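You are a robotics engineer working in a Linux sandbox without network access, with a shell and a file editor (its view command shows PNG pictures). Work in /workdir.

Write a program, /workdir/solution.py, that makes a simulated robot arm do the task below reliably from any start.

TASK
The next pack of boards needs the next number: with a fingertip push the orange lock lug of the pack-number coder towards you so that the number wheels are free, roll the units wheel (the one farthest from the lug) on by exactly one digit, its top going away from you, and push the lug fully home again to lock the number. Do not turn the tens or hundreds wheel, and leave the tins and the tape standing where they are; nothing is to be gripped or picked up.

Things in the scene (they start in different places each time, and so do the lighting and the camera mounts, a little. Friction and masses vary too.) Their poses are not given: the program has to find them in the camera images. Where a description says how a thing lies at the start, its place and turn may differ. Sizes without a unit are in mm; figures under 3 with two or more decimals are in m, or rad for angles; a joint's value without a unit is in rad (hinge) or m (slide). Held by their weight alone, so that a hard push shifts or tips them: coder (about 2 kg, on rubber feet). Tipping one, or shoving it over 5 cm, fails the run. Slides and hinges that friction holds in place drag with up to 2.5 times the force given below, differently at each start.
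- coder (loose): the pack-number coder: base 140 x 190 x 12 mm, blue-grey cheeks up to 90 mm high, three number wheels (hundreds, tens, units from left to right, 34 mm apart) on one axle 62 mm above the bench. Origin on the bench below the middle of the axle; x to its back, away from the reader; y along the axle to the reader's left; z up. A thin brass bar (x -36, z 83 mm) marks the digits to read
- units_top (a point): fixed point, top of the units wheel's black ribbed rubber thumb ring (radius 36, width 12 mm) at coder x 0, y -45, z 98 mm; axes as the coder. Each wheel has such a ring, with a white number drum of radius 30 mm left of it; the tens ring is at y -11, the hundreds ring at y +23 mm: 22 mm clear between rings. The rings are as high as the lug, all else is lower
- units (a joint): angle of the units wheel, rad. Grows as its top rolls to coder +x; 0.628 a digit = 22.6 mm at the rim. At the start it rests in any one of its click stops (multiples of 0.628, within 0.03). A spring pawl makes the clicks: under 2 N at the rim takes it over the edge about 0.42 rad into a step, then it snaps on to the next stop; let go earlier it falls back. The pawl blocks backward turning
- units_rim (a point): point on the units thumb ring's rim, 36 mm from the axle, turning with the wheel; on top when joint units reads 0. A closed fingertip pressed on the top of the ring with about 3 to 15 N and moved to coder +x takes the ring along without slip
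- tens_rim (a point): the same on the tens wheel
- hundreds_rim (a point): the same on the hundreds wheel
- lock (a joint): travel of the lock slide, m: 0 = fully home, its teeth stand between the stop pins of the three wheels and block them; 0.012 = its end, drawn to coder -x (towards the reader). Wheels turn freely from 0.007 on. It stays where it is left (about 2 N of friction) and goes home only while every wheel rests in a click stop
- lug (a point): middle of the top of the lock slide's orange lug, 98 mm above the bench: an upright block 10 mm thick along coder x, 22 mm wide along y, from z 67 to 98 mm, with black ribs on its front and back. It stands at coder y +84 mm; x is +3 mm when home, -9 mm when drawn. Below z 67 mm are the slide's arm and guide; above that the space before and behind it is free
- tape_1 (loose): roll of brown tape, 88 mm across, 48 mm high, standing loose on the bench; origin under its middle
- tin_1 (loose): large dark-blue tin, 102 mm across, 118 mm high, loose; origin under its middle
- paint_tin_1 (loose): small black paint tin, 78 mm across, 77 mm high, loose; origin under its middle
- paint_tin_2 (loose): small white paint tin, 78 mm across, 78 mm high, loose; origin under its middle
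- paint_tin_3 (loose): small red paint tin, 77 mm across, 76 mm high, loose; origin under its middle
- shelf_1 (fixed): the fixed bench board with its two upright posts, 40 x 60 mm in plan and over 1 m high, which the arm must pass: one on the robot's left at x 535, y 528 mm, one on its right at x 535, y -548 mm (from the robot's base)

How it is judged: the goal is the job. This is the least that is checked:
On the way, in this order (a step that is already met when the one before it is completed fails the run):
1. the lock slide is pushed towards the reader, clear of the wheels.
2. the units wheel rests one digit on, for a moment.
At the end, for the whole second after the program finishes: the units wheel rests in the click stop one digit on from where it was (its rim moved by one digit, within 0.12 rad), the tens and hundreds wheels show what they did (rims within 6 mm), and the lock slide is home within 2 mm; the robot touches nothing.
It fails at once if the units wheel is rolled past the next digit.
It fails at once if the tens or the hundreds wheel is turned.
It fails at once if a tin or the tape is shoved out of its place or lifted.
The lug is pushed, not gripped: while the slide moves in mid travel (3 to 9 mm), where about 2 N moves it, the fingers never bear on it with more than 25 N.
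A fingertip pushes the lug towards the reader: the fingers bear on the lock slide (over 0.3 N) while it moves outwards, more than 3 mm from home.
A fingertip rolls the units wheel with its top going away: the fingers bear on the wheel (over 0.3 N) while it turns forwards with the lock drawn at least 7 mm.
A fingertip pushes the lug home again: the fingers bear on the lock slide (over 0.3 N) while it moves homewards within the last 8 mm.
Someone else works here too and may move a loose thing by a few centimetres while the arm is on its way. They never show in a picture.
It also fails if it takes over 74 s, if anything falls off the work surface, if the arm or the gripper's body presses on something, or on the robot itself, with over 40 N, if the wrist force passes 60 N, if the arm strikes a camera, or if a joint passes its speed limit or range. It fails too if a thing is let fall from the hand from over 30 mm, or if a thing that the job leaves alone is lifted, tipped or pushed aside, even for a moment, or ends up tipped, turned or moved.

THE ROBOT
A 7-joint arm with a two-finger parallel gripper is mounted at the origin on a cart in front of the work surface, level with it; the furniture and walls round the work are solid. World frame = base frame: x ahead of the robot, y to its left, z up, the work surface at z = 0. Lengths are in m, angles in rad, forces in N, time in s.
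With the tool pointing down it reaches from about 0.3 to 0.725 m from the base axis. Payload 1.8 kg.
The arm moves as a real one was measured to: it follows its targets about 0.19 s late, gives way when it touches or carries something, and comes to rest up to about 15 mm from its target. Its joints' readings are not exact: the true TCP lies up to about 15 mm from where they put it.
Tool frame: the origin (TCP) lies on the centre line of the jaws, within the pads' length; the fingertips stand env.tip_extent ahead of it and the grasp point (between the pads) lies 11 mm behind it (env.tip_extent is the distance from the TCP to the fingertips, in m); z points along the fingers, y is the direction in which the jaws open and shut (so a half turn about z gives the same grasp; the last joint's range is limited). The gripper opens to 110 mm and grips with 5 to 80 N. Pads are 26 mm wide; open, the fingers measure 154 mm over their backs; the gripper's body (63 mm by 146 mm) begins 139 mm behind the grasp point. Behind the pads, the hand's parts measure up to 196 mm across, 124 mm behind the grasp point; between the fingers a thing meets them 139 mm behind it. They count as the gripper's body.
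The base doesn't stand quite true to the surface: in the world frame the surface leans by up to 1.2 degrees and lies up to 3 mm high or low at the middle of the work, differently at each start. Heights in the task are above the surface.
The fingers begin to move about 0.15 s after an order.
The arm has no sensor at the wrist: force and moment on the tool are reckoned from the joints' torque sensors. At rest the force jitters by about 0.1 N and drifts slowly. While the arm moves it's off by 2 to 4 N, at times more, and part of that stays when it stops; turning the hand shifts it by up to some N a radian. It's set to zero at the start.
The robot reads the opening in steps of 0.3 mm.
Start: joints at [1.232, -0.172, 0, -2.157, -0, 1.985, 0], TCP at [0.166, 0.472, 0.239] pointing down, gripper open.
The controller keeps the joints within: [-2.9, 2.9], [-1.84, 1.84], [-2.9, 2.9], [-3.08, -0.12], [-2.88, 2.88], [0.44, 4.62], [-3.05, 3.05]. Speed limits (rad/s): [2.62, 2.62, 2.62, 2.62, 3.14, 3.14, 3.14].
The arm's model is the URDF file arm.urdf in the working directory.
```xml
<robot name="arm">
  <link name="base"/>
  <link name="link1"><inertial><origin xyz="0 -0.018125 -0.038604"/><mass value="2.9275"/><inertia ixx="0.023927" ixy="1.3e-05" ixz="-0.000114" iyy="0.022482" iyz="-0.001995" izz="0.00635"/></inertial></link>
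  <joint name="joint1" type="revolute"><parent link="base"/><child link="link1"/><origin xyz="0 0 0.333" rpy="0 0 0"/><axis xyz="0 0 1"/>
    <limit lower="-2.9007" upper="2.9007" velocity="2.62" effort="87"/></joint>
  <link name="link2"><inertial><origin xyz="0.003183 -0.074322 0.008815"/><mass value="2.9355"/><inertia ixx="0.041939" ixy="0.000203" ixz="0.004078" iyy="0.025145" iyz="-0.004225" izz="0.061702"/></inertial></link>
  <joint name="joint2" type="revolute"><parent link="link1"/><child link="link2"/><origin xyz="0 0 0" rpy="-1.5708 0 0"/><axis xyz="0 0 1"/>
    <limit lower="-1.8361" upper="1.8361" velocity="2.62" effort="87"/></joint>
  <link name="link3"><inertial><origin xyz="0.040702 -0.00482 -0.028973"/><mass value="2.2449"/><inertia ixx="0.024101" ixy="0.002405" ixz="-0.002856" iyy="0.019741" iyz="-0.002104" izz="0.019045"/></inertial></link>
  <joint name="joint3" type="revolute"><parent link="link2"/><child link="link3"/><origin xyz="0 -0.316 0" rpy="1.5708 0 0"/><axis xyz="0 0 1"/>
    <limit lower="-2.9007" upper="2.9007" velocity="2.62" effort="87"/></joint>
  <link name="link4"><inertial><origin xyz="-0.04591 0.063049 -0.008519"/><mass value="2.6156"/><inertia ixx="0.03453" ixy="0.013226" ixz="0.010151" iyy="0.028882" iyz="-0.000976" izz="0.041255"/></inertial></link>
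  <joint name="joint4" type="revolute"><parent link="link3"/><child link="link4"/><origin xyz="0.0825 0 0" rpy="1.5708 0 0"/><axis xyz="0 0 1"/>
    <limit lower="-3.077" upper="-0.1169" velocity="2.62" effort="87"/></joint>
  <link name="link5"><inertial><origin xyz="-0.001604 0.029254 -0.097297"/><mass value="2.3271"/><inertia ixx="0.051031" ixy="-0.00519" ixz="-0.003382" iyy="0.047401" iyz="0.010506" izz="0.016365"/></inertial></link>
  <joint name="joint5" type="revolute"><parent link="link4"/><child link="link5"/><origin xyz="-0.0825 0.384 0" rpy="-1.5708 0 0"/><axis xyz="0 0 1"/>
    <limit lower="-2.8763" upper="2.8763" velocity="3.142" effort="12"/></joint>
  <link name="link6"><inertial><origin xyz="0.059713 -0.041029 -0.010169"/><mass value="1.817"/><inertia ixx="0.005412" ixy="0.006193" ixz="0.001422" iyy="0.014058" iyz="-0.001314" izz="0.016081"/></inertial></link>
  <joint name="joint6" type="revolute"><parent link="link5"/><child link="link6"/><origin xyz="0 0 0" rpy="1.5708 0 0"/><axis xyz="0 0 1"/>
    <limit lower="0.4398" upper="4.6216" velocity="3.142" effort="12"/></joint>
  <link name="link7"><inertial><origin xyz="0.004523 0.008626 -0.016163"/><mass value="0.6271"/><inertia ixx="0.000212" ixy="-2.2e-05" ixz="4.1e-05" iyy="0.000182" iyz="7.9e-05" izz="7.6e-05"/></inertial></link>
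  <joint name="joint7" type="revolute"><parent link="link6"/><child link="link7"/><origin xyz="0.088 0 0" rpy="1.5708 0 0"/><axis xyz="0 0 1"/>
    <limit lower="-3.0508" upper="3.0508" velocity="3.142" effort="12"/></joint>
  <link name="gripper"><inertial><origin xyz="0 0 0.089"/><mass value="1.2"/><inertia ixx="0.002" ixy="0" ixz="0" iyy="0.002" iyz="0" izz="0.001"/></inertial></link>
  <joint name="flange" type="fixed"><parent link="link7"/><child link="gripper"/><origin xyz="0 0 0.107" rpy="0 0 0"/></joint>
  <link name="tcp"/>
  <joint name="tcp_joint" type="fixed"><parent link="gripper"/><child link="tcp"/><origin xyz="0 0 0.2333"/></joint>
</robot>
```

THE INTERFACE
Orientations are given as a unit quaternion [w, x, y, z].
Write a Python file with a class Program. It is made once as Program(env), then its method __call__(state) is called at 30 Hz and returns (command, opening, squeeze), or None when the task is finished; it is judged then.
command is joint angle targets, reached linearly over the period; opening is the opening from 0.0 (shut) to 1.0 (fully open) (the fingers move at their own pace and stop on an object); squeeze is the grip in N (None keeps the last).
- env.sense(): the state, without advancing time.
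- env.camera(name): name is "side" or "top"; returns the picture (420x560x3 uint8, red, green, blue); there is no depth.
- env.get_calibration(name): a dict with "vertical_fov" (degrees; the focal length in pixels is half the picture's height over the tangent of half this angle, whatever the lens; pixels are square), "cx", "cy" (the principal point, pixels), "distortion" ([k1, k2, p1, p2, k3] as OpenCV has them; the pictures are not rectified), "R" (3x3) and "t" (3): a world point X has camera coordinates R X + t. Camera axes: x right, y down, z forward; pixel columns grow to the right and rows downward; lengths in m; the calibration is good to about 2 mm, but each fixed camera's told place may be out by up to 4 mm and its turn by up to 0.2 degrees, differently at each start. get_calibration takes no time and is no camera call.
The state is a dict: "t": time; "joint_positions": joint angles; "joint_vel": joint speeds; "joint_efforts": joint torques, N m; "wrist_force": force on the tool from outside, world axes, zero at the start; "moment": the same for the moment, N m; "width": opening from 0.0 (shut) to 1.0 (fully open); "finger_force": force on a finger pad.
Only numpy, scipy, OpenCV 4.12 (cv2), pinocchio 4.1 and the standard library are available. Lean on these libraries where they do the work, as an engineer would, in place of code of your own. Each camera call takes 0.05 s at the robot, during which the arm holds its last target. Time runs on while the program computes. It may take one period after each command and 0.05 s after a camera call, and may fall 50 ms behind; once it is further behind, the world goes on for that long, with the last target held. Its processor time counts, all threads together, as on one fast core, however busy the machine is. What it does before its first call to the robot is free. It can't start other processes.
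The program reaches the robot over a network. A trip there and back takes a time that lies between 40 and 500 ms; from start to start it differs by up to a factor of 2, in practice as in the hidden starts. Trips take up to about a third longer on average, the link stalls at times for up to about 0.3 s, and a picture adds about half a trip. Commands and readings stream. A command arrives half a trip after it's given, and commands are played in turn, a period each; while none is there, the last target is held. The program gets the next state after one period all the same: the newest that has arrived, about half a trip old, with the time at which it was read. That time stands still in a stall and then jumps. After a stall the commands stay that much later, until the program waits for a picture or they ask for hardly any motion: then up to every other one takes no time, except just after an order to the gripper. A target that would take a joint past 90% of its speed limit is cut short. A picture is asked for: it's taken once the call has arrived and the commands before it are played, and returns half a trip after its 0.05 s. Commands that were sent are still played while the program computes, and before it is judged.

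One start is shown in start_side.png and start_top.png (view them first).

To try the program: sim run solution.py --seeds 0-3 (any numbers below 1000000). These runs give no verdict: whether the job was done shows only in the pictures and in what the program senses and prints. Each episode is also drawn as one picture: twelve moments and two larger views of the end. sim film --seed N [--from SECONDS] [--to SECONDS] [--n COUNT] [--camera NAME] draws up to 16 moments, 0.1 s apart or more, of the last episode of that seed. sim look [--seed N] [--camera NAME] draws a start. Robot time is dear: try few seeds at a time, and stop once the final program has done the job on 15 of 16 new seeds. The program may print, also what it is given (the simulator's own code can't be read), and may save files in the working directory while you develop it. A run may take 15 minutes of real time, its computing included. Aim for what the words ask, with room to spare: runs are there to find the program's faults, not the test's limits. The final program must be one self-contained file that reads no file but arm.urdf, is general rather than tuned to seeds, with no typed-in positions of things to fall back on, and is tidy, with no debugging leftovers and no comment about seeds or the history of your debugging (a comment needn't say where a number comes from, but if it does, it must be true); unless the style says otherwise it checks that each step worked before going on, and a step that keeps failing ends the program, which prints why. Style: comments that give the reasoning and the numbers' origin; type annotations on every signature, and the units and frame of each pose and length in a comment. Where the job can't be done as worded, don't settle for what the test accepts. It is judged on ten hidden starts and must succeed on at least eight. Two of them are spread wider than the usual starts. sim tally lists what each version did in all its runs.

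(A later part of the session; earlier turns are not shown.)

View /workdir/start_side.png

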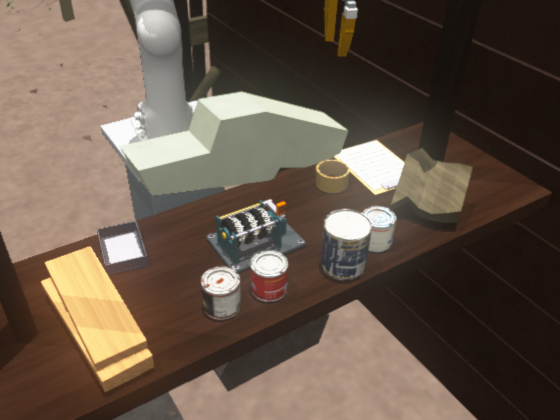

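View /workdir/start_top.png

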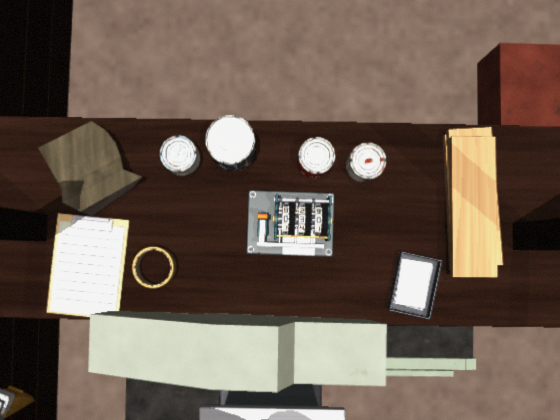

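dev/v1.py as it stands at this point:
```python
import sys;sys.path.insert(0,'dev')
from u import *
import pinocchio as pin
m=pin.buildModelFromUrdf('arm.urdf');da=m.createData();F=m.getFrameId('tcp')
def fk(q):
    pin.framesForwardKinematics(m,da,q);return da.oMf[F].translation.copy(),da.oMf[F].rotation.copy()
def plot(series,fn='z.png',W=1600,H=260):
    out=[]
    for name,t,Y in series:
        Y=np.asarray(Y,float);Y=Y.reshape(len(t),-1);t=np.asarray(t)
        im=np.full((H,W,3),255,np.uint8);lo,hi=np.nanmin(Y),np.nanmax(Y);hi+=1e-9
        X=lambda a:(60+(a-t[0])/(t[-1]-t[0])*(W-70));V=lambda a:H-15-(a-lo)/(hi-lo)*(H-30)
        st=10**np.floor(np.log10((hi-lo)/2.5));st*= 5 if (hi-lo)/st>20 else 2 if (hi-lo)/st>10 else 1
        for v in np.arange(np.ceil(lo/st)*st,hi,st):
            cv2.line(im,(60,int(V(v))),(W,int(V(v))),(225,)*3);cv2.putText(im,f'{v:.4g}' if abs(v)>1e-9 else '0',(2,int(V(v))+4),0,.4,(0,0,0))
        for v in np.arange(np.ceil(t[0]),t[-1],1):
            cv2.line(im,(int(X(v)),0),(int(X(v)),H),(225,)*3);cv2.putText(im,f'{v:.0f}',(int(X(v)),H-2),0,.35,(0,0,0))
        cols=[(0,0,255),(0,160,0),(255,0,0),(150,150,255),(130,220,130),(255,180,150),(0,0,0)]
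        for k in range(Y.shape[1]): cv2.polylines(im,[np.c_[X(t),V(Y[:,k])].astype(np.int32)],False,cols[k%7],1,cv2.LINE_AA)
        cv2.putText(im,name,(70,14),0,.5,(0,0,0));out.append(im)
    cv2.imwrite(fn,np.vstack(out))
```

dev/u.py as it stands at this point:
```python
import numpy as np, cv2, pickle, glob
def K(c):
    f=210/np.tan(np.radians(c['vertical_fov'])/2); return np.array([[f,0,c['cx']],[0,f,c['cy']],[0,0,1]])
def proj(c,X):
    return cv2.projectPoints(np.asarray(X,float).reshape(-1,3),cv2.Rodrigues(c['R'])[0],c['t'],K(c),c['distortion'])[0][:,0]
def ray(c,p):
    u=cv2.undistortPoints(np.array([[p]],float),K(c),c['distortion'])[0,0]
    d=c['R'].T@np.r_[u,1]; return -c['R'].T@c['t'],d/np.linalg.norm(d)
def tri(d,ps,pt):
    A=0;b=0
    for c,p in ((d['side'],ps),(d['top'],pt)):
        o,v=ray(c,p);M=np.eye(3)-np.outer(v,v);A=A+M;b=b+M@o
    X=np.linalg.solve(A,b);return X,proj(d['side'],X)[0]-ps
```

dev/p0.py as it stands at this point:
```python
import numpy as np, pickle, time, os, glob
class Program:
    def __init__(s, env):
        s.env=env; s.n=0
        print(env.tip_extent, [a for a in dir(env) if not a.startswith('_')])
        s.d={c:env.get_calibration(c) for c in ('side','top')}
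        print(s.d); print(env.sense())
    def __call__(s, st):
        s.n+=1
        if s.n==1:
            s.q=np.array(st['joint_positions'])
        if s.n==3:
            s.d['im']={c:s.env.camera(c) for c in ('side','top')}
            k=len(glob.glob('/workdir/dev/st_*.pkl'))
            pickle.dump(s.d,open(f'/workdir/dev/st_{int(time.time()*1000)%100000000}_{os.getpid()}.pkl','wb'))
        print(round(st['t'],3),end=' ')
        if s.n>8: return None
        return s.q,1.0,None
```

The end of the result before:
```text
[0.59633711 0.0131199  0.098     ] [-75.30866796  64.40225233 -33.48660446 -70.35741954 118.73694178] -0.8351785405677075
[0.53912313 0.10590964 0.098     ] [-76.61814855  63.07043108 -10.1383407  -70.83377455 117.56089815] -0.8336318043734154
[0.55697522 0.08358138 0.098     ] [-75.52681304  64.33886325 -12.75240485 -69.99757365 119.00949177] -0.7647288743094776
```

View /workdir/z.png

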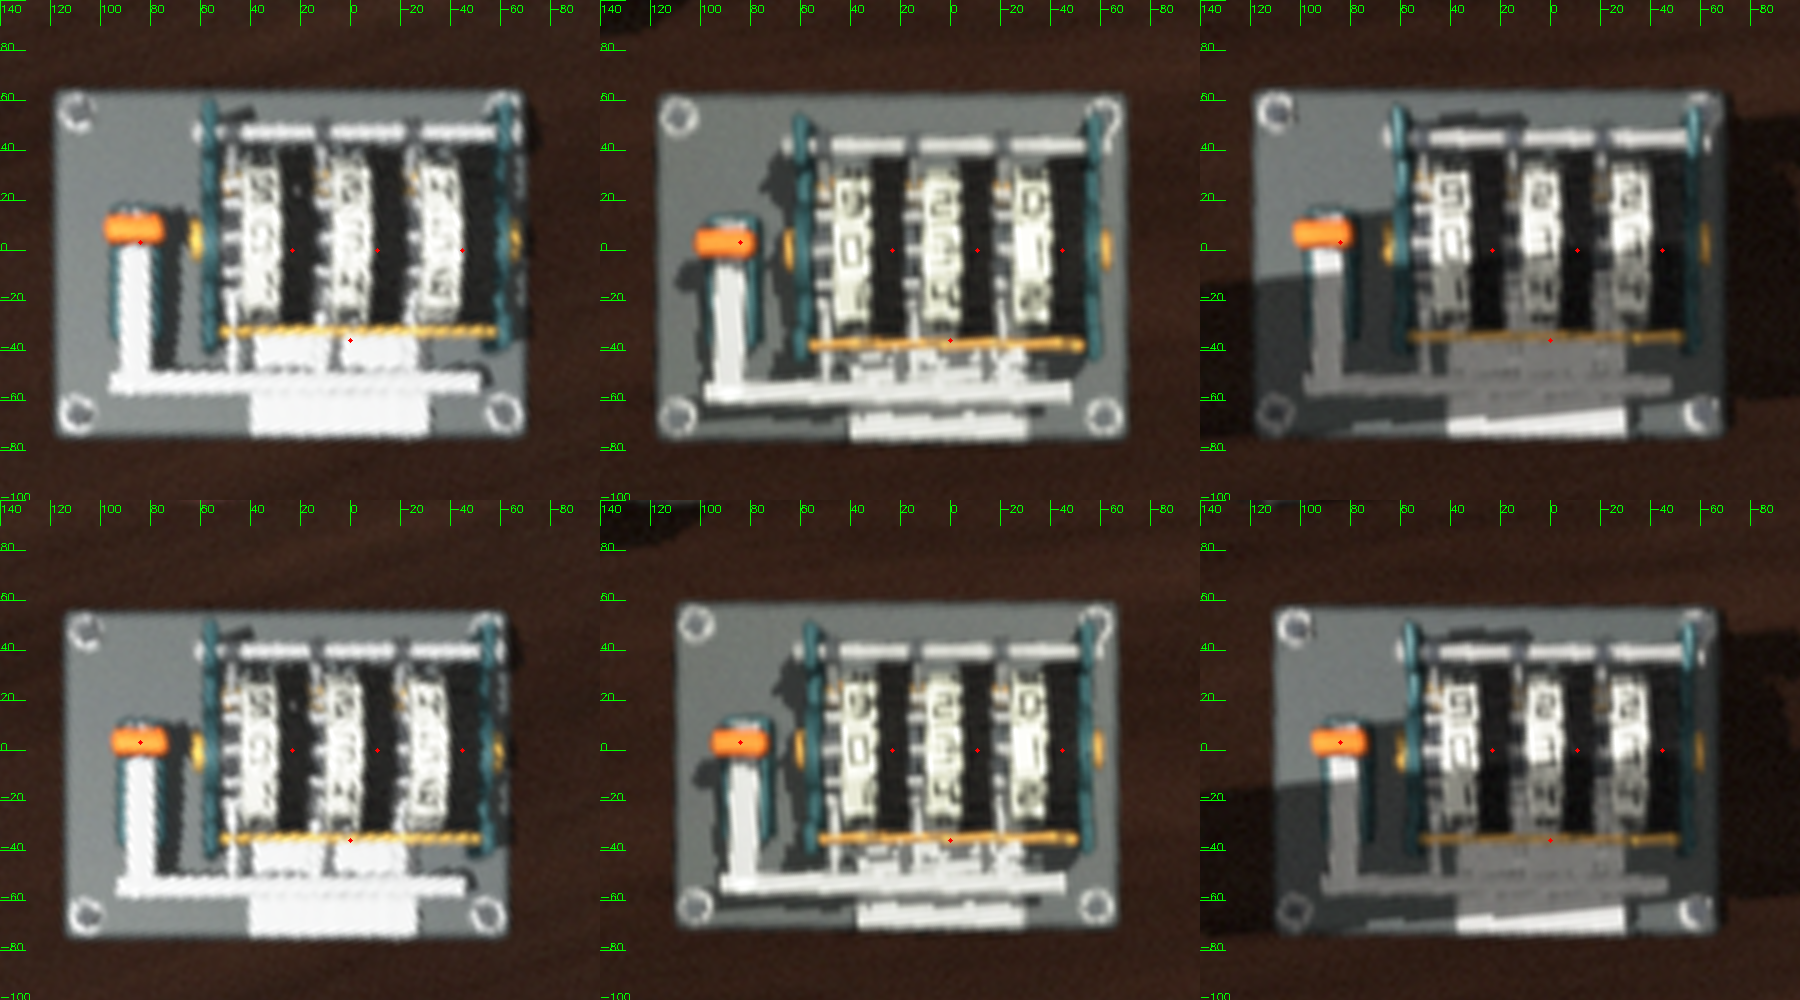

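```bash
cd /workdir; cat > dev/m2.py <<'E'
import sys;sys.path.insert(0,'dev')
from v1 import *
from scipy.ndimage import map_coordinates as mc
from scipy.optimize import minimize
from scipy.spatial import ConvexHull
H=np.array([0,.02,.04,.06])
def outline(c,p,R,w):
    V=np.array([[sx*.013,sy*b,.008-h] for h,b in zip(H,w) for sx in (-1,1) for sy in (-1,1)])
    U=proj(c,p+V@R.T);i=ConvexHull(U).vertices;P=[];N=[]
    for a,b in zip(i,np.roll(i,-1)):
        if a>=12 and b>=12: continue
        e=U[b]-U[a];l=np.linalg.norm(e);k=max(1,int(round(l)));t=(np.arange(k)+.5)/k
        P.append(U[a]+t[:,None]*e);N.append(np.tile([e[1]/l,-e[0]/l],(k,1)))
    return np.vstack(P),np.vstack(N)
def sc(F,P,N):
    d=mc(F,(P-N).T[::-1],order=1)-mc(F,(P+N).T[::-1],order=1);return np.mean(np.sign(d)*np.sqrt(abs(d)))
for f in sorted(glob.glob('dev/a_*.pkl')):
    d=pickle.load(open(f,'rb'));V=[]
    for i,c in ((3,'side'),(4,'side'),(4,'top'),(5,'side'),(6,'side'),(2,'side'),(1,'side')):
        st,im=d['pics'][i];a=im[c].astype(float);V.append((d[c],cv2.GaussianBlur(a[...,1]-1.5*a[...,2],(0,0),.6),*fk(st['joint_positions'])))
    def shift(v,w):
        c,F,p,R=v;P,N=outline(c,p,R,w)
        g=max(((x,y) for x in range(-10,11) for y in range(-10,11)),key=lambda s:sc(F,P+s,N))
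        r=minimize(lambda s:-sc(F,P+s,N),g,method='Nelder-Mead',options=dict(initial_simplex=np.array(g)+np.array([[0,0],[.5,0],[0,.5]])));return r.x.round(2),-r.fun
    w0=np.array([2,13,22,29.])
    for v in V: print(shift(v,w0*1e-3))
    def cost(x): return -sum(sc(F,*outline(c,p+x[:3]*1e-3,R,x[3:]*1e-3)) for c,F,p,R in V[:5])
    r=min((minimize(cost,np.r_[a,b,cc,w0],method='Powell') for a,b,cc in ((0,0,0),(5,5,-5),(5,0,-5),(0,5,0))),key=lambda r:r.fun);print(r.x.round(1),r.fun)
    for c,F,p,R in V: print(shift((c,F,p+r.x[:3]*1e-3,R),r.x[3:]*1e-3))
E
python3 dev/m2.py
```

```text
(array([0.49, 0.4 ]), np.float64(8.496150612037038))
(array([0.04, 1.43]), np.float64(8.417288867338899))
(array([-0.92,  1.46]), np.float64(5.891674246671757))
(array([0.3 , 0.93]), np.float64(7.758113341167181))
(array([0.65, 0.76]), np.float64(8.556426307945442))
(array([0.5 , 0.42]), np.float64(8.486426648203034))
(array([-0.2 ,  0.51]), np.float64(8.348340561750005))
[-2.   2.1 -5.4  0.9 12.7 21.2 28.7] -38.68941325914853
(array([ 0.09, -0.43]), np.float64(8.479001616782124))
(array([-0.26,  0.54]), np.float64(8.432029821483367))
(array([0.19, 0.05]), np.float64(5.868142297624469))
(array([-0.02, -0.04]), np.float64(7.798895345594933))
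(array([ 0.28, -0.  ]), np.float64(8.531998072995256))
(array([ 0.1 , -0.42]), np.float64(8.449986657463693))
(array([-0.48, -0.36]), np.float64(8.336730948817523))
(array([ 0.15, -0.6 ]), np.float64(8.839548272946539))
(array([-0.22,  0.44]), np.float64(9.722442591382165))
(array([-2.94,  3.93]), np.float64(7.27502794105478))
(array([-0.16, -0.19]), np.float64(7.91896095016273))
(array([ 0.31, -0.14]), np.float64(9.411673250988546))
(array([ 0.15, -0.7 ]), np.float64(8.863398062024723))
(array([-0.28, -0.24]), np.float64(8.5562413367298))
[-7.8  4.8 -6.   1.7 12.6 22.1 29.3] -42.77459100702603
(array([ 0.05, -0.34]), np.float64(8.843394045811705))
(array([-0.28,  0.65]), np.float64(9.75023002267529))
(array([-0.37, -0.18]), np.float64(7.287044164812306))
(array([-0.27, -0.03]), np.float64(8.00194149753323))
(array([0.2, 0.1]), np.float64(9.431400125570807))
(array([ 0.04, -0.48]), np.float64(8.880075631229795))
(array([-0.13, -0.26]), np.float64(8.554412276240884))
```

```bash
cd /workdir; cat > solution.py <<'E'
"""Advance the pack-number coder by one: draw the lock, roll the units wheel, lock again.

The jaws stay shut. The fingers then form a chisel with a 26 mm edge, which is kept along the
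coder's x axis: its flat ends push the lug and its edge rolls the thumb ring.

Before and after every step the hand goes to a viewing pose, leaning back so that both cameras
see the coder and the fingertip at once. That finds the coder afresh (someone may have moved
it), shows whether the step worked, and measures the error of the joint readings against the
same cameras, so that the cameras' own calibration errors cancel.

Units are m, rad, s and N unless a comment says px. Frames:
  world  the robot's base: x ahead, y left, z up
  coder  origin on the bench under the middle of the axle: x to its back, y to the lug, z up
  tip    the tool's axes, with the origin in the middle of the chisel's edge
"""
from __future__ import annotations

from collections import deque
from collections.abc import Callable, Generator
from dataclasses import dataclass
from typing import Any

import cv2
import numpy as np
import pinocchio as pin
from scipy.ndimage import map_coordinates
from scipy.optimize import minimize
from scipy.spatial import ConvexHull

Array = np.ndarray
State = dict[str, Any]
Motion = Generator[None, None, Any]  # yields once per control period
UP = np.array([0.0, 0.0, 1.0])

# ---- The coder (coder frame), from the task's description unless said otherwise ----
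LUG_HOME = np.array([0.003, 0.084, 0.098])  # middle of the lug's top with the lock home
LUG_SIZE = np.array([0.010, 0.022, 0.031])
LOCK_TRAVEL = 0.012
UNITS_TOP = np.array([0.0, -0.045, 0.098])
AXLE_Z = 0.062
DRUM_RADIUS = 0.030
DIGIT = 0.628  # rad
BASE_TOP = 0.012
# Measured in rectified top pictures: the base's corners (x, y), anticlockwise from above, and
# the span in y of the units wheel's white drum.
BASE_CORNERS = np.array([[-0.076, -0.071], [0.064, -0.071], [0.064, 0.119], [-0.076, 0.119]])
UNITS_DRUM_Y = (-0.037, -0.025)

# ---- The shut fingers (tip frame) ----
EDGE_HALF = 0.013  # half the pads' width
# (height above the edge, half thickness), fitted to the fingers' outline in pictures.
FINGER_PROFILE = ((0.0, 0.0015), (0.02, 0.0126), (0.04, 0.0216), (0.06, 0.029))

# ---- Free moves (world frame) ----
# A fixed machine stands between robot and bench; triangulated, it is 0.23 high and reaches to
# x = 0.36. The tip crosses it at TRAVEL_Z and comes down for viewing only beyond VIEW_MIN_X.
TRAVEL_Z = 0.30
VIEW_MIN_X = 0.44
VIEW_Z = 0.18  # 80 mm above the coder, 60 mm above the tallest tin
VIEW_SETBACK = 0.11  # this far short of the axle the hand leaves the coder's base in sight
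VIEW_LEAN = 0.4  # rad; enough for the top camera to see past the wrist to the tip
HOVER = 0.035  # above the lug and the rings; keeps fingers and lug apart in the side picture

# ---- Servo ----
PERIOD = 1 / 30
LAG_PERIODS = 9  # the arm's 0.19 s plus a trip over the network of about 0.1 s
TRIM_P = 0.5  # these two gains stay stable with the trip at its longest
TRIM_I = 2.2  # 1/s
TRIM_MAX = 0.018  # a little over the 15 mm by which the arm may stop short

# ---- Contact ----
CREEP = 0.010  # m/s; the arm gives about 1 mm per N, so force builds up by about 10 N/s
LUG_DEPTH = 0.015  # tip below the lug's top: half way down the 31 mm that are free
LUG_GAP = 0.008  # between finger and lug on the way down
END_STOP_FORCE = 7.0  # above the slide's friction of at most 5 N
JAM_FORCE = 13.0  # about what would begin to shift the 2 kg coder
TOUCH_FORCE = 4.0  # above the force reading's wander during a slow, straight move
ROLL_FORCE = 7.0  # well inside the 3 to 15 N that take the ring along
ROLL_LENGTH = 0.0205  # past the pawl's edge (15 mm), just short of the next stop (22.6 mm)

# ---- Checks ----
LOCK_FREE = 0.009  # the wheels are free from 7 mm on
LOCK_HOME = 0.0012  # home is within 2 mm
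TRIES = 3
LAST_START = 61.0  # s; a try and its check take about 12 s of the 74 s allowed


class StepFailed(Exception):
    """This try did not work; the message says why."""


def turn_about_z(yaw: float) -> Array:
    """Rotation matrix for `yaw` rad about z."""
    return pin.exp3(yaw * UP)


def hand_rotation(yaw: float, lean: float = 0.0) -> Array:
    """Tool axes in the world: pointing down, the edge at `yaw`, the wrist `lean` rad back."""
    return pin.rpy.rpyToMatrix(0.0, -lean, yaw) @ np.diag([1.0, -1.0, -1.0])


# ======================================== Vision ========================================


class View:
    """One picture with its camera model."""

    def __init__(self, image: Array, calibration: dict[str, Any]) -> None:
        self.image = image
        self.red, self.green, self.blue = cv2.split(image.astype(np.float32))
        focal = image.shape[0] / 2 / np.tan(np.radians(calibration["vertical_fov"]) / 2)
        self.matrix = np.array([[focal, 0, calibration["cx"]], [0, focal, calibration["cy"]], [0, 0, 1]])
        self.distortion = np.asarray(calibration["distortion"], float)
        self.rotation = np.asarray(calibration["R"], float)  # world to camera
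        self.translation = np.asarray(calibration["t"], float)
        self.centre = -self.rotation.T @ self.translation  # world

    def project(self, points: Array) -> Array:
        """Pixels (..., 2) of world points (..., 3)."""
        pixels, _ = cv2.projectPoints(points.reshape(-1, 3), cv2.Rodrigues(self.rotation)[0],
                                      self.translation, self.matrix, self.distortion)
        return pixels.reshape(*points.shape[:-1], 2)

    def ray(self, pixel: Array) -> Array:
        """Unit direction (world) of the line of sight through a pixel."""
        flat = cv2.undistortPoints(np.reshape(pixel, (1, 1, 2)), self.matrix, self.distortion)
        direction = self.rotation.T @ np.append(flat, 1.0)
        return direction / np.linalg.norm(direction)

    def at_height(self, pixel: Array, z: float) -> Array:
        """World point at height `z` that a pixel shows."""
        direction = self.ray(pixel)
        return self.centre + direction * (z - self.centre[2]) / direction[2]

    def miss(self, pixel: Array, point: Array) -> Array:
        """Shortest vector (world) from `point` to the line of sight through a pixel."""
        direction = self.ray(pixel)
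        return self.centre + direction * ((point - self.centre) @ direction) - point


def sample(channel: Array, pixels: Array) -> Array:
    """Bilinear values of a one-channel picture at pixels (..., 2)."""
    return map_coordinates(channel, [pixels[..., 1], pixels[..., 0]], order=1, mode="nearest")


def triangulate(views: list[View], pixels: list[Array]) -> Array:
    """World point nearest to the lines of sight."""
    across = [np.eye(3) - np.outer(ray, ray) for ray in map(View.ray, views, pixels)]
    return np.linalg.solve(sum(across), sum(a @ view.centre for a, view in zip(across, views)))


def edge_points(corners: Array, skip: Array | None = None) -> tuple[Array, Array]:
    """Points a pixel apart round the convex hull of `corners` (px), and outward normals.

    Edges between two corners that are marked in `skip` are left out.
    """
    hull = ConvexHull(corners).vertices
    points, normals = [], []
    for a, b in zip(hull, np.roll(hull, -1)):
        if skip is not None and skip[a] and skip[b]:
            continue
        edge = corners[b] - corners[a]
        length = np.linalg.norm(edge)
        count = max(1, round(length))
        points.append(corners[a] + np.outer((np.arange(count) + 0.5) / count, edge))
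        normals.append(np.tile([edge[1] / length, -edge[0] / length], (count, 1)))
    return np.vstack(points), np.vstack(normals)


def contrast(channel: Array, points: Array, normals: Array) -> Array:
    """How much higher a channel is just inside an outline (..., n, 2 px) than just outside.

    The square root makes an edge all round count for more than a strong one on one side.
    """
    step = sample(channel, points - normals) - sample(channel, points + normals)
    return np.mean(np.sign(step) * np.sqrt(np.abs(step)), axis=-1)


def match_outline(channel: Array, points: Array, normals: Array, reach: int) -> tuple[Array, float]:
    """Shift (px, up to `reach`) that best lays an outline on a channel, and its contrast."""
    smooth = cv2.GaussianBlur(channel, (0, 0), 0.6)
    best, score = np.zeros(2), 0.0
    for offsets in (np.arange(-reach, reach + 1.0), np.linspace(-0.8, 0.8, 17)):
        shifts = best + np.stack(np.meshgrid(offsets, offsets), -1).reshape(-1, 2)
        scores = contrast(smooth, points + shifts[:, None], normals)
        best, score = shifts[scores.argmax()], float(scores.max())
    return best, score


def find_lug(view: View, top: Array, axes: Array, reach: int) -> Array:
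    """Pixel of the middle of the lug's top, expected at `top` with the coder's `axes` (world)."""
    box = np.array([[x, y, z] for x in (-0.5, 0.5) for y in (-0.5, 0.5) for z in (-1, 0)]) * LUG_SIZE
    shift, score = match_outline(view.red - view.blue, *edge_points(view.project(top + box @ axes.T)), reach)
    if score < 4.5:
        raise StepFailed("the lug is not to be seen where it should be")
    return view.project(top) + shift


def find_tip(view: View, tip: Array, axes: Array, reach: int) -> Array:
    """Pixel of the fingertip, expected at `tip` with the tool's `axes` (world)."""
    wedge = np.array([[x * EDGE_HALF, y * half, -height] for height, half in FINGER_PROFILE
                      for x in (-1, 1) for y in (-1, 1)])
    # The model ends part way up the fingers; that cut is no edge in the picture.
    outline = edge_points(view.project(tip + wedge @ axes.T), skip=wedge[:, 2] == wedge[:, 2].min())
    # Positive for the amber fingers, about zero or less for the bench and for anything grey.
    shift, score = match_outline(view.green - 1.5 * view.blue, *outline, reach)
    if score < 3.0:
        raise StepFailed("the fingertip is not to be seen where it should be")
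    return view.project(tip) + shift


def find_base(top: View) -> tuple[Array, Array]:
    """The coder's origin and axes (world), from its grey base on the dark bench."""
    blue = cv2.GaussianBlur(top.blue, (0, 0), 0.6)  # the brown bench has hardly any blue
    coarse = cv2.GaussianBlur(top.blue, (0, 0), 1.5)
    along = np.linspace(0.06, 0.94, 40)[:, None]
    edges = np.roll(BASE_CORNERS, -1, axis=0) - BASE_CORNERS
    rim = np.vstack([corner + along * edge for corner, edge in zip(BASE_CORNERS, edges)])
    rim = np.column_stack([rim, np.full(len(rim), BASE_TOP)])

    def fit(pose: Array, channel: Array, band: float) -> float:
        """Contrast over `band` px of the weaker edges too, at a pose (x, y, yaw; world)."""
        pixels = top.project(np.append(pose[:2], 0.0) + rim @ turn_about_z(pose[2]).T).reshape(4, -1, 2)
        tangents = pixels[:, -1:] - pixels[:, :1]
        normals = tangents[..., ::-1] * [-1, 1] / np.linalg.norm(tangents, axis=-1, keepdims=True)
        sides = contrast(channel, pixels, band * normals)
        return float(sides.mean() + sides.min()) / 2

    # Every orange spot of about the lug's size (50 px) is tried as the lug, at every turn.
    orange = cv2.inRange(cv2.cvtColor(top.image, cv2.COLOR_RGB2HSV), (5, 130, 100), (17, 255, 255))
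    _, _, stats, centres = cv2.connectedComponentsWithStats(orange)
    lug_midway = LUG_HOME - [LOCK_TRAVEL / 2, 0, 0]
    guesses = [np.append((top.at_height(centre, LUG_HOME[2]) - turn_about_z(yaw) @ lug_midway)[:2], yaw)
               for centre, area in zip(centres, stats[:, cv2.CC_STAT_AREA]) if 25 <= area <= 130
               for yaw in np.radians(np.arange(-90, 91, 4))]
    if not guesses:
        raise StepFailed("no orange lug in the top picture")
    pose = max(guesses, key=lambda guess: fit(guess, coarse, 5.0))
    for channel, band in ((coarse, 3.0), (blue, 1.0)):
        simplex = pose + np.vstack([np.zeros(3), np.diag([0.001, 0.001, 0.01]) * band])
        pose = minimize(lambda *args: -fit(*args), pose, (channel, band), "Nelder-Mead",
                        options={"initial_simplex": simplex, "xatol": 1e-4, "fatol": 1e-2}).x
    if fit(pose, blue, 1.0) < 2.5:
        raise StepFailed("the coder's base is not to be seen in the top picture")
    return np.append(pose[:2], 0.0), turn_about_z(pose[2])


@dataclass
class Coder:
    """The coder as one pair of pictures shows it."""

    lug: Array  # middle of the lug's top, world
    axes: Array  # the coder's axes in the world
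    lug_x: float  # the lug's x on the base, coder frame
    lock: float  # the slide's travel from home
    side_bias: Array  # px; where the side camera shows the lug, less where it should
    top: View

    @property
    def yaw(self) -> float:
        """Turn about the world's z, rad."""
        return float(np.arctan2(self.axes[1, 0], self.axes[0, 0]))

    def to_world(self, point: Array) -> Array:
        """World place of a point in the coder frame.

        It is reckoned from the lug, which is as high as the rings, so that the bench's lean
        shifts neither sideways.
        """
        return self.lug + self.axes @ (point - LUG_HOME + [self.lock, 0, 0])

    def digits(self, roll: float, nudge: Array) -> Array:
        """Unrolled ink pattern of the units drum, from `roll` rad on for two digits.

        Angles count from the top towards coder +x; `nudge` (px) shifts the samples.
        """
        angle, y = np.meshgrid(roll + np.linspace(0, 2 * DIGIT, 32), np.linspace(*UNITS_DRUM_Y, 9),
                               indexing="ij")
        drum = np.stack([DRUM_RADIUS * np.sin(angle), y, AXLE_Z + DRUM_RADIUS * np.cos(angle)], -1)
        # Moved onto the top camera's own sight of the lug, to be free of the other camera's error.
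        pixels = self.top.project(self.to_world(drum)) + nudge
        grey = sample(self.top.green, pixels)
        ink = grey / (grey.max(axis=1, keepdims=True) + 1.0)  # takes out shading and shadows
        return ink - ink.mean(axis=0)


def find_coder(top: View, side: View, home_x: float | None) -> Coder:
    """Locate the coder. `home_x` is an earlier `lug_x` with the lock home; None: it is home."""
    origin, axes = find_base(top)
    top_pixel = find_lug(top, origin + axes @ (LUG_HOME - [LOCK_TRAVEL / 2, 0, 0]), axes, 6)
    rough = top.at_height(top_pixel, LUG_HOME[2])
    side_pixel = find_lug(side, rough, axes, 8)
    # The lug is put on the top camera's line of sight, so only the side camera needs a bias.
    lug = triangulate([top, side], [top_pixel, side_pixel])
    lug += top.miss(top_pixel, lug)
    lug_x = float((rough - origin) @ axes[:, 0])
    lock = 0.0 if home_x is None else home_x - lug_x
    return Coder(lug, axes, lug_x, lock, side_pixel - side.project(lug), top)


def likeness(before: Coder, after: Coder, steps: int) -> float:
    """Correlation of the units drum's pictures if it had turned `steps` (0 or 1) digits."""
    first = -DIGIT * (1 + steps / 2)  # both stretches lie within the 3 digits seen from above
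    old = before.digits(first, np.zeros(2)).ravel()
    nudges = np.linspace(-0.75, 0.75, 7)
    return max(float(np.corrcoef(old, after.digits(first + steps * DIGIT, np.array([u, v])).ravel())[0, 1])
               for u in nudges for v in nudges)


# ========================================== Arm ==========================================


class Arm:
    """Cartesian servo for the fingertip. Places are world points as the cameras see them.

    Joint friction leaves the arm some mm off its targets, so slow moves add a PI trim worked
    out from the joint readings. `offset` takes those readings to the true tip.
    """

    def __init__(self, tip_extent: float) -> None:
        self.model = pin.buildModelFromUrdf("arm.urdf")
        tcp = self.model.frames[self.model.getFrameId("tcp")]
        placement = tcp.placement * pin.SE3(np.eye(3), tip_extent * UP)
        self.frame = self.model.addFrame(pin.Frame("tip", tcp.parentJoint, placement, pin.FrameType.OP_FRAME))
        self.data = self.model.createData()
        self.offset = np.zeros(3)  # world
        self.trim = np.zeros(3)  # world
        self.last_error: Array | None = None
        self.state: State = {}
        self.fresh = True  # false while the link stalls and the readings stand still

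    def start(self, state: State) -> None:
        """Hold the pose that the arm is in."""
        self.state = state
        self.command = np.array(state["joint_positions"], float)
        self.target, self.rotation = self.pose(state)
        self.history = deque([self.target], maxlen=LAG_PERIODS)

    def update(self, state: State) -> None:
        """Take in this period's readings."""
        self.fresh = state["t"] > self.state["t"]
        self.state = state

    def pose(self, state: State) -> tuple[Array, Array]:
        """Tip and tool axes (world) for a state's joint readings."""
        pin.framesForwardKinematics(self.model, self.data, np.asarray(state["joint_positions"], float))
        placement = self.data.oMf[self.frame]
        return placement.translation + self.offset, placement.rotation.copy()

    @property
    def tip(self) -> Array:
        """Where the tip is, world."""
        return self.pose(self.state)[0]

    @property
    def force(self) -> Array:
        """Force on the tool, world; only its changes over short moves can be trusted."""
        return np.asarray(self.state["wrist_force"], float)

    def correct(self, error: Array) -> None:
        """Take in that the tip was seen `error` (world) from where it was thought to be."""
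        self.offset = self.offset + error
        self.target = self.target + error
        self.history = deque((point + error for point in self.history), maxlen=LAG_PERIODS)

    def solve(self, tip: Array, rotation: Array) -> Array:
        """Joint angles for a tip pose (world), by Newton steps from the last command."""
        joints = self.command.copy()
        for _ in range(3):
            jacobian = pin.computeFrameJacobian(self.model, self.data, joints, self.frame, pin.LOCAL_WORLD_ALIGNED)
            place, axes = self.pose({"joint_positions": joints})
            # The spare freedom goes to holding joint 3 at zero, which keeps the elbow up.
            error = np.concatenate([tip - place, pin.log3(rotation @ axes.T), [-joints[2]]])
            joints += np.linalg.solve(np.vstack([jacobian, np.eye(7)[2]]), error)
        return np.clip(joints, self.model.lowerPositionLimit + 0.02, self.model.upperPositionLimit - 0.02)

    def step(self, trimmed: Array | None) -> Motion:
        """Send the target for one period. `trimmed` (3x3) projects on the directions to trim."""
        if trimmed is None:
            self.last_error = None
        elif self.fresh:
            error = self.history[0] - self.tip
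            change = 0.0 if self.last_error is None else error - self.last_error
            self.trim += trimmed @ (TRIM_I * PERIOD * error + TRIM_P * change)
            self.trim = np.clip(self.trim, -TRIM_MAX, TRIM_MAX)
            self.last_error = error
        self.history.append(self.target)
        self.command = self.solve(self.target + self.trim, self.rotation)
        yield

    def travel(self, goal: Array, rotation: Array, speed: float = 0.25) -> Motion:
        """Smooth straight move in free space to a tip pose (world), at a mean `speed` in m/s."""
        start, first_rotation, first_trim = self.target, self.rotation, self.trim
        turn = pin.log3(rotation @ first_rotation.T)
        duration = max(0.5, np.linalg.norm(goal - start) / speed, np.linalg.norm(turn) / 0.7)
        for phase in np.linspace(0, 1, round(duration / PERIOD) + 1)[1:]:
            share = phase * phase * (3 - 2 * phase)
            self.target = start + share * (goal - start)
            self.rotation = pin.exp3(share * turn) @ first_rotation
            self.trim = (1 - share) * first_trim
            yield from self.step(None)

    def rest(self) -> Motion:
        """Hold the command until the arm has caught up with it and stands, at most for 1.5 s."""
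        for count in range(45):
            if count >= LAG_PERIODS and self.fresh and np.abs(self.state["joint_vel"]).max() < 0.015:
                return
            yield from self.step(None)

    def glide(self, goal: Array, speed: float, trimmed: Array = np.eye(3),
              stop: Callable[[], bool] = lambda: False) -> Motion:
        """Slow trimmed move to `goal` (world) at `speed` m/s; returns whether `stop` ended it."""
        while (distance := np.linalg.norm(goal - self.target)) > 1e-6:
            if stop():
                return True
            if self.fresh:  # don't go on blindly through a stall
                self.target = self.target + (goal - self.target) * min(1.0, speed * PERIOD / distance)
            yield from self.step(trimmed)
        return False

    def settle(self, tolerance: float, trimmed: Array = np.eye(3),
               stop: Callable[[], bool] = lambda: False) -> Motion:
        """Trim until the tip is within `tolerance` of the target, at most for 2 s.

        Returns whether `stop` ended it.
        """
        for _ in range(60):
            if stop():
                return True
            if np.linalg.norm(trimmed @ (self.target - self.tip)) < tolerance:
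                break
            yield from self.step(trimmed)
        return False

    def retarget(self) -> None:
        """Make the tip's place the target, with the command unchanged, after a blocked move."""
        tip = self.tip
        self.trim = self.trim + self.target - tip
        self.target, self.last_error = tip, None
        self.history = deque([tip], maxlen=LAG_PERIODS)


def across(direction: Array) -> Array:
    """Projection (3x3) on the plane square to a unit vector."""
    return np.eye(3) - np.outer(direction, direction)


# ========================================== Job ==========================================


class Program:
    """The job as one generator that is advanced once per control period."""

    def __init__(self, env: Any) -> None:
        self.env = env
        self.calibration = {name: env.get_calibration(name) for name in ("top", "side")}
        self.arm = Arm(env.tip_extent)
        self.home_x: float | None = None  # the lug's x on the base with the lock home
        self.coder: Coder
        self.job = self.run()

    def __call__(self, state: State) -> tuple[Array, float, float] | None:
        if self.arm.state:
            self.arm.update(state)
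        else:
            self.arm.start(state)
        try:
            next(self.job)
        except StopIteration:
            return None
        return self.arm.command, 0.0, 20.0  # shut firmly enough for the fingers to act as one

    def say(self, message: str) -> None:
        """Print a line of the report."""
        print(f"{self.arm.state['t']:5.1f} s  {message}")

    def run(self) -> Motion:
        """The three steps in order; ends early, clear of the coder, if one keeps failing."""
        try:
            yield from self.approach()
            yield from self.achieve("draw the lock", lambda: self.push_lug(LOCK_TRAVEL),
                                    lambda: self.coder.lock > LOCK_FREE)
            before = self.coder
            yield from self.achieve("roll the units wheel", self.roll_wheel, lambda: self.has_turned(before))
            yield from self.achieve("push the lock home", lambda: self.push_lug(0.0),
                                    lambda: self.coder.lock < LOCK_HOME)
        except StepFailed as failure:
            self.say(f"giving up: {failure}")

    def achieve(self, name: str, action: Callable[[], Motion], worked: Callable[[], bool]) -> Motion:
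        """Try an action until the pictures from the viewing pose show that it worked."""
        for _ in range(TRIES):
            if self.arm.state["t"] > LAST_START:
                raise StepFailed(f"no time is left to {name}")
            try:
                yield from action()
            except StepFailed as failure:
                self.say(f"{name}: {failure}")
            yield from self.rise()
            yield from self.inspect()
            done = worked()
            self.say(f"{name}: {'done' if done else 'not done'}, lock at {self.coder.lock * 1e3:.1f} mm")
            if done:
                return
        raise StepFailed(f"could not {name} in {TRIES} tries")

    def has_turned(self, before: Coder) -> bool:
        """Whether the units drum shows the next digit, compared with `before`."""
        same, next_digit = likeness(before, self.coder, 0), likeness(before, self.coder, 1)
        self.say(f"units drum matches the old number by {same:.2f}, the next by {next_digit:.2f}")
        return next_digit > same

    # ---- Looking ----

    def look(self, name: str) -> tuple[View, Array, Array]:
        """A picture, and the tip's place and axes (world) by the joints when it was taken."""
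        image = self.env.camera(name)
        return View(image, self.calibration[name]), *self.arm.pose(self.env.sense())

    def viewing_place(self) -> Array:
        """Where the tip stands for viewing, world."""
        x, y, _ = self.coder.to_world(np.zeros(3))
        return np.array([max(x - VIEW_SETBACK, VIEW_MIN_X), y, VIEW_Z])

    def approach(self) -> Motion:
        """Find the coder from the start pose and come over to it."""
        arm = self.arm
        for tries_left in reversed(range(TRIES)):
            try:
                self.coder = find_coder(self.look("top")[0], self.look("side")[0], None)
                break
            except StepFailed:
                if not tries_left:
                    raise
        yield from arm.travel(np.append(arm.target[:2], TRAVEL_Z), arm.rotation)
        yield from arm.travel(np.append(self.viewing_place()[:2], TRAVEL_Z), hand_rotation(0.0, VIEW_LEAN))
        yield from self.inspect()
        self.home_x = self.coder.lug_x

    def inspect(self) -> Motion:
        """From the viewing pose, locate the coder and measure the joint readings' error."""
        arm = self.arm
        for attempt in range(TRIES):
            # Should the hand hide a coder that was moved, later tries stand aside and higher.
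            aside = attempt * np.array([0.0, -0.06, 0.03])
            yield from arm.travel(self.viewing_place() + aside, hand_rotation(0.0, VIEW_LEAN), 0.15)
            yield from arm.rest()
            (top, *top_tip), (side, *side_tip) = self.look("top"), self.look("side")
            try:
                self.coder = find_coder(top, side, self.home_x)
                # 15 mm in the joint readings and 9 mm in a camera come to 12 px.
                pixels = [find_tip(top, *top_tip, 12), find_tip(side, *side_tip, 12) - self.coder.side_bias]
            except StepFailed:
                if attempt == TRIES - 1:
                    raise
                continue
            arm.correct(triangulate([top, side], pixels) - side_tip[0])
            return

    def hover_over(self, point: Array) -> Motion:
        """Stand upright over a point (world) and check the aim with the side camera."""
        arm, coder = self.arm, self.coder
        yield from arm.travel(np.append(point[:2], coder.lug[2] + HOVER), hand_rotation(coder.yaw), 0.12)
        yield from arm.rest()
        side, tip, axes = self.look("side")
        lug_pixel = find_lug(side, coder.lug, coder.axes, 8) - coder.side_bias
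        if np.linalg.norm(side.miss(lug_pixel, coder.lug)) > 0.003:
            raise StepFailed("the coder has been moved")
        # The joint readings' error changes a little as the hand stands up.
        arm.correct(side.miss(find_tip(side, tip, axes, 5) - coder.side_bias, tip))
        arm.retarget()
        yield from arm.glide(np.append(point[:2], arm.target[2] - 0.005), 0.03)

    # ---- Touching ----

    def rise(self) -> Motion:
        """Go straight up to hovering height, if the tip is below it."""
        arm = self.arm
        height = self.coder.lug[2] + HOVER / 2
        if arm.target[2] < height:
            yield from arm.glide(np.append(arm.target[:2], height + HOVER / 2), 0.05, across(UP))

    def push_lug(self, lock: float) -> Motion:
        """Push the slide against the end stop at travel `lock` with the fingers' flat end."""
        arm, coder = self.arm, self.coder
        push = coder.axes[:, 0] * (-1.0 if lock > 0 else 1.0)  # unit vector, world
        touching = coder.lug - LUG_DEPTH * UP - (LUG_SIZE[0] / 2 + EDGE_HALF) * push  # tip, world
        start = touching - LUG_GAP * push
        end = touching + abs(lock - coder.lock) * push
        yield from self.hover_over(start)

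        # Down beside the lug. The force reading shifts as the joints change direction, so it
        # is zeroed on the move, before anything can be touched.
        yield from arm.glide(start + (LUG_DEPTH + 0.008) * UP, 0.03)
        zero = arm.force

        def landed() -> bool:
            return arm.force[2] - zero[2] > END_STOP_FORCE

        if (yield from arm.glide(start, 0.02, stop=landed)) or (yield from arm.settle(0.002, stop=landed)):
            raise StepFailed("the fingertip met something on its way down")

        # Along the push there is no trim: the arm acts as a spring, and the force at the end
        # stop is bounded by how far the target runs on (20 mm, if no stop is felt).
        yield from arm.glide(touching - 0.001 * push, 1.5 * CREEP, across(push))
        zero = arm.force

        def at_stop() -> bool:
            force, to_go = (zero - arm.force) @ push, (end - arm.tip) @ push
            return force > (END_STOP_FORCE if to_go < 0.004 else JAM_FORCE)

        yield from arm.glide(end + 0.020 * push, CREEP, across(push), at_stop)
        # Let go of the lug before rising, so as not to drag it or the coder.
        yield from arm.glide(arm.target - ((arm.target + arm.trim - arm.tip) @ push + 0.010) * push, 0.05, across(push))
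        yield from arm.rest()

    def roll_wheel(self) -> Motion:
        """Press the edge on top of the units ring and move it one digit to the coder's back."""
        arm, forward = self.arm, self.coder.axes[:, 0]
        # The edge begins half a roll short of the middle, so the ring's top stays under it.
        start = self.coder.to_world(UNITS_TOP) - ROLL_LENGTH / 2 * forward
        yield from self.hover_over(start)
        yield from arm.glide(start + 0.010 * UP, 0.03)
        yield from arm.settle(0.001, across(UP))
        yield from arm.glide(start + 0.005 * UP, CREEP, across(UP))
        zero = arm.force[2]
        if not (yield from arm.glide(start - 0.020 * UP, CREEP, across(UP),
                                     lambda: arm.force[2] - zero > TOUCH_FORCE)):
            raise StepFailed("the fingertip did not meet the ring")
        if abs(arm.tip[2] - start[2]) > 0.008:
            raise StepFailed("the fingertip met something that is not the ring's top")

        # The roll is measured by the joints from where the edge landed, and ends on that
        # measure rather than on the target's.
        landing = arm.tip
        lead = (arm.target - landing) @ forward
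        for count in range(round(5.0 / PERIOD)):
            if (arm.tip - landing) @ forward > ROLL_LENGTH - 0.001:
                break
            if arm.fresh:
                # 1.5 mm/s per N of error settles the pressure in about 0.7 s.
                arm.target = arm.target + 0.0015 * PERIOD * (arm.force[2] - zero - ROLL_FORCE) * UP
                if count > LAG_PERIODS:
                    advance = min(CREEP * PERIOD, ROLL_LENGTH - lead)
                    arm.target, lead = arm.target + advance * forward, lead + advance
            yield from arm.step(across(UP))
E
cat > dev/tail.py <<'E'

import pickle as _pk, time as _tm, os as _os
_P=Program
class _Env:
    def __init__(s,e,o): s.e=e;s.o=o;s.tip_extent=e.tip_extent
    def get_calibration(s,n): return s.e.get_calibration(n)
    def sense(s): return s.e.sense()
    def camera(s,n):
        im=s.e.camera(n);s.o.pics.append((n,im,s.e.sense(),s.o.arm.offset.copy()));return im
class Program(_P):
    def __init__(s,env):
        s.pics=[];s.log=[];s.cod=[];s.msg=[];super().__init__(_Env(env,s))
    def say(s,m): s.msg.append(m);super().say(m)
    def __call__(s,st):
        r=super().__call__(st);a=s.arm;c=getattr(s,'coder',None)
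        g=s.job;n=[]
        while g is not None and g.gi_frame is not None: n.append(f'{g.gi_code.co_name}:{g.gi_frame.f_lineno}');g=g.gi_yieldfrom
        s.log.append(dict(st=st,q=a.command.copy(),tip=a.tip,target=a.target.copy(),trim=a.trim.copy(),off=a.offset.copy(),ph=n,cod=None if c is None else (c.lug,c.axes,c.lock,c.lug_x,c.side_bias)))
        if r is None:
            fn=f'/workdir/dev/r_{int(_tm.time())}_{_os.getpid()}.pkl';print(fn)
            _pk.dump(dict(log=s.log,pics=s.pics,cal=s.calibration,msg=s.msg),open(fn,'wb'))
        return r
E
cat > dev/t0.py <<'E'
import sys,time;sys.path.insert(0,'dev');sys.path.insert(0,'.')
from u import *
import solution as S
D=[pickle.load(open(f,'rb')) for f in sorted(glob.glob('dev/st_*.pkl'))]
for f in sorted(glob.glob('dev/a_*.pkl')):
    d=pickle.load(open(f,'rb'));d['im']=d['pics'][0][1];D.append(d)
mo=S.match_outline
def m(*a):
    r=mo(*a);print('  ',r);return r
S.match_outline=m
for d in D:
    t=time.process_time();c=S.find_coder(S.View(d['im']['top'],d['top']),S.View(d['im']['side'],d['side']),None)
    print(c.lug,c.yaw,c.lug_x,c.side_bias,time.process_time()-t)
E
sed -i 's/return self.lug + self.axes @ (point - LUG_HOME + \[self.lock, 0, 0\])/return self.lug + (point - LUG_HOME + [self.lock, 0, 0]) @ self.axes.T/; /Moved onto the top camera/d' solution.py
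python3 dev/t0.py
```

```text
   (array([ 1.2, -2.8]), 11.353995323181152)
   (array([ 0., -3.]), 9.887057304382324)
[0.59673443 0.01310724 0.1059094 ] -0.33510297181474313 0.0032598506858238004 [ 0.11497102 -0.00445416] 0.042668441
   (array([-0.5, -3.4]), 11.213479995727539)
   (array([-0.5,  1.4]), 10.056761741638184)
[0.53912934 0.10707693 0.09397006] -0.10146029416474307 0.003833232823499726 [-0.57358382  0.03413788] 0.04310363500000003
   (array([ 0.4, -2.7]), 11.012043952941895)
   (array([-0.3,  0. ]), 10.174715042114258)
[0.55773797 0.0844811  0.09807771] -0.13135329527459075 0.0026974423981623538 [-0.2975861   0.02711431] 0.030801954999999825
   (array([-0.5, -3.4]), 11.217971801757812)
   (array([-0.5,  1.3]), 10.065132141113281)
[0.53915187 0.10704151 0.09426479] -0.10187973588972617 0.0038325666046107897 [-0.5682139   0.03382103] 0.03613811900000008
```

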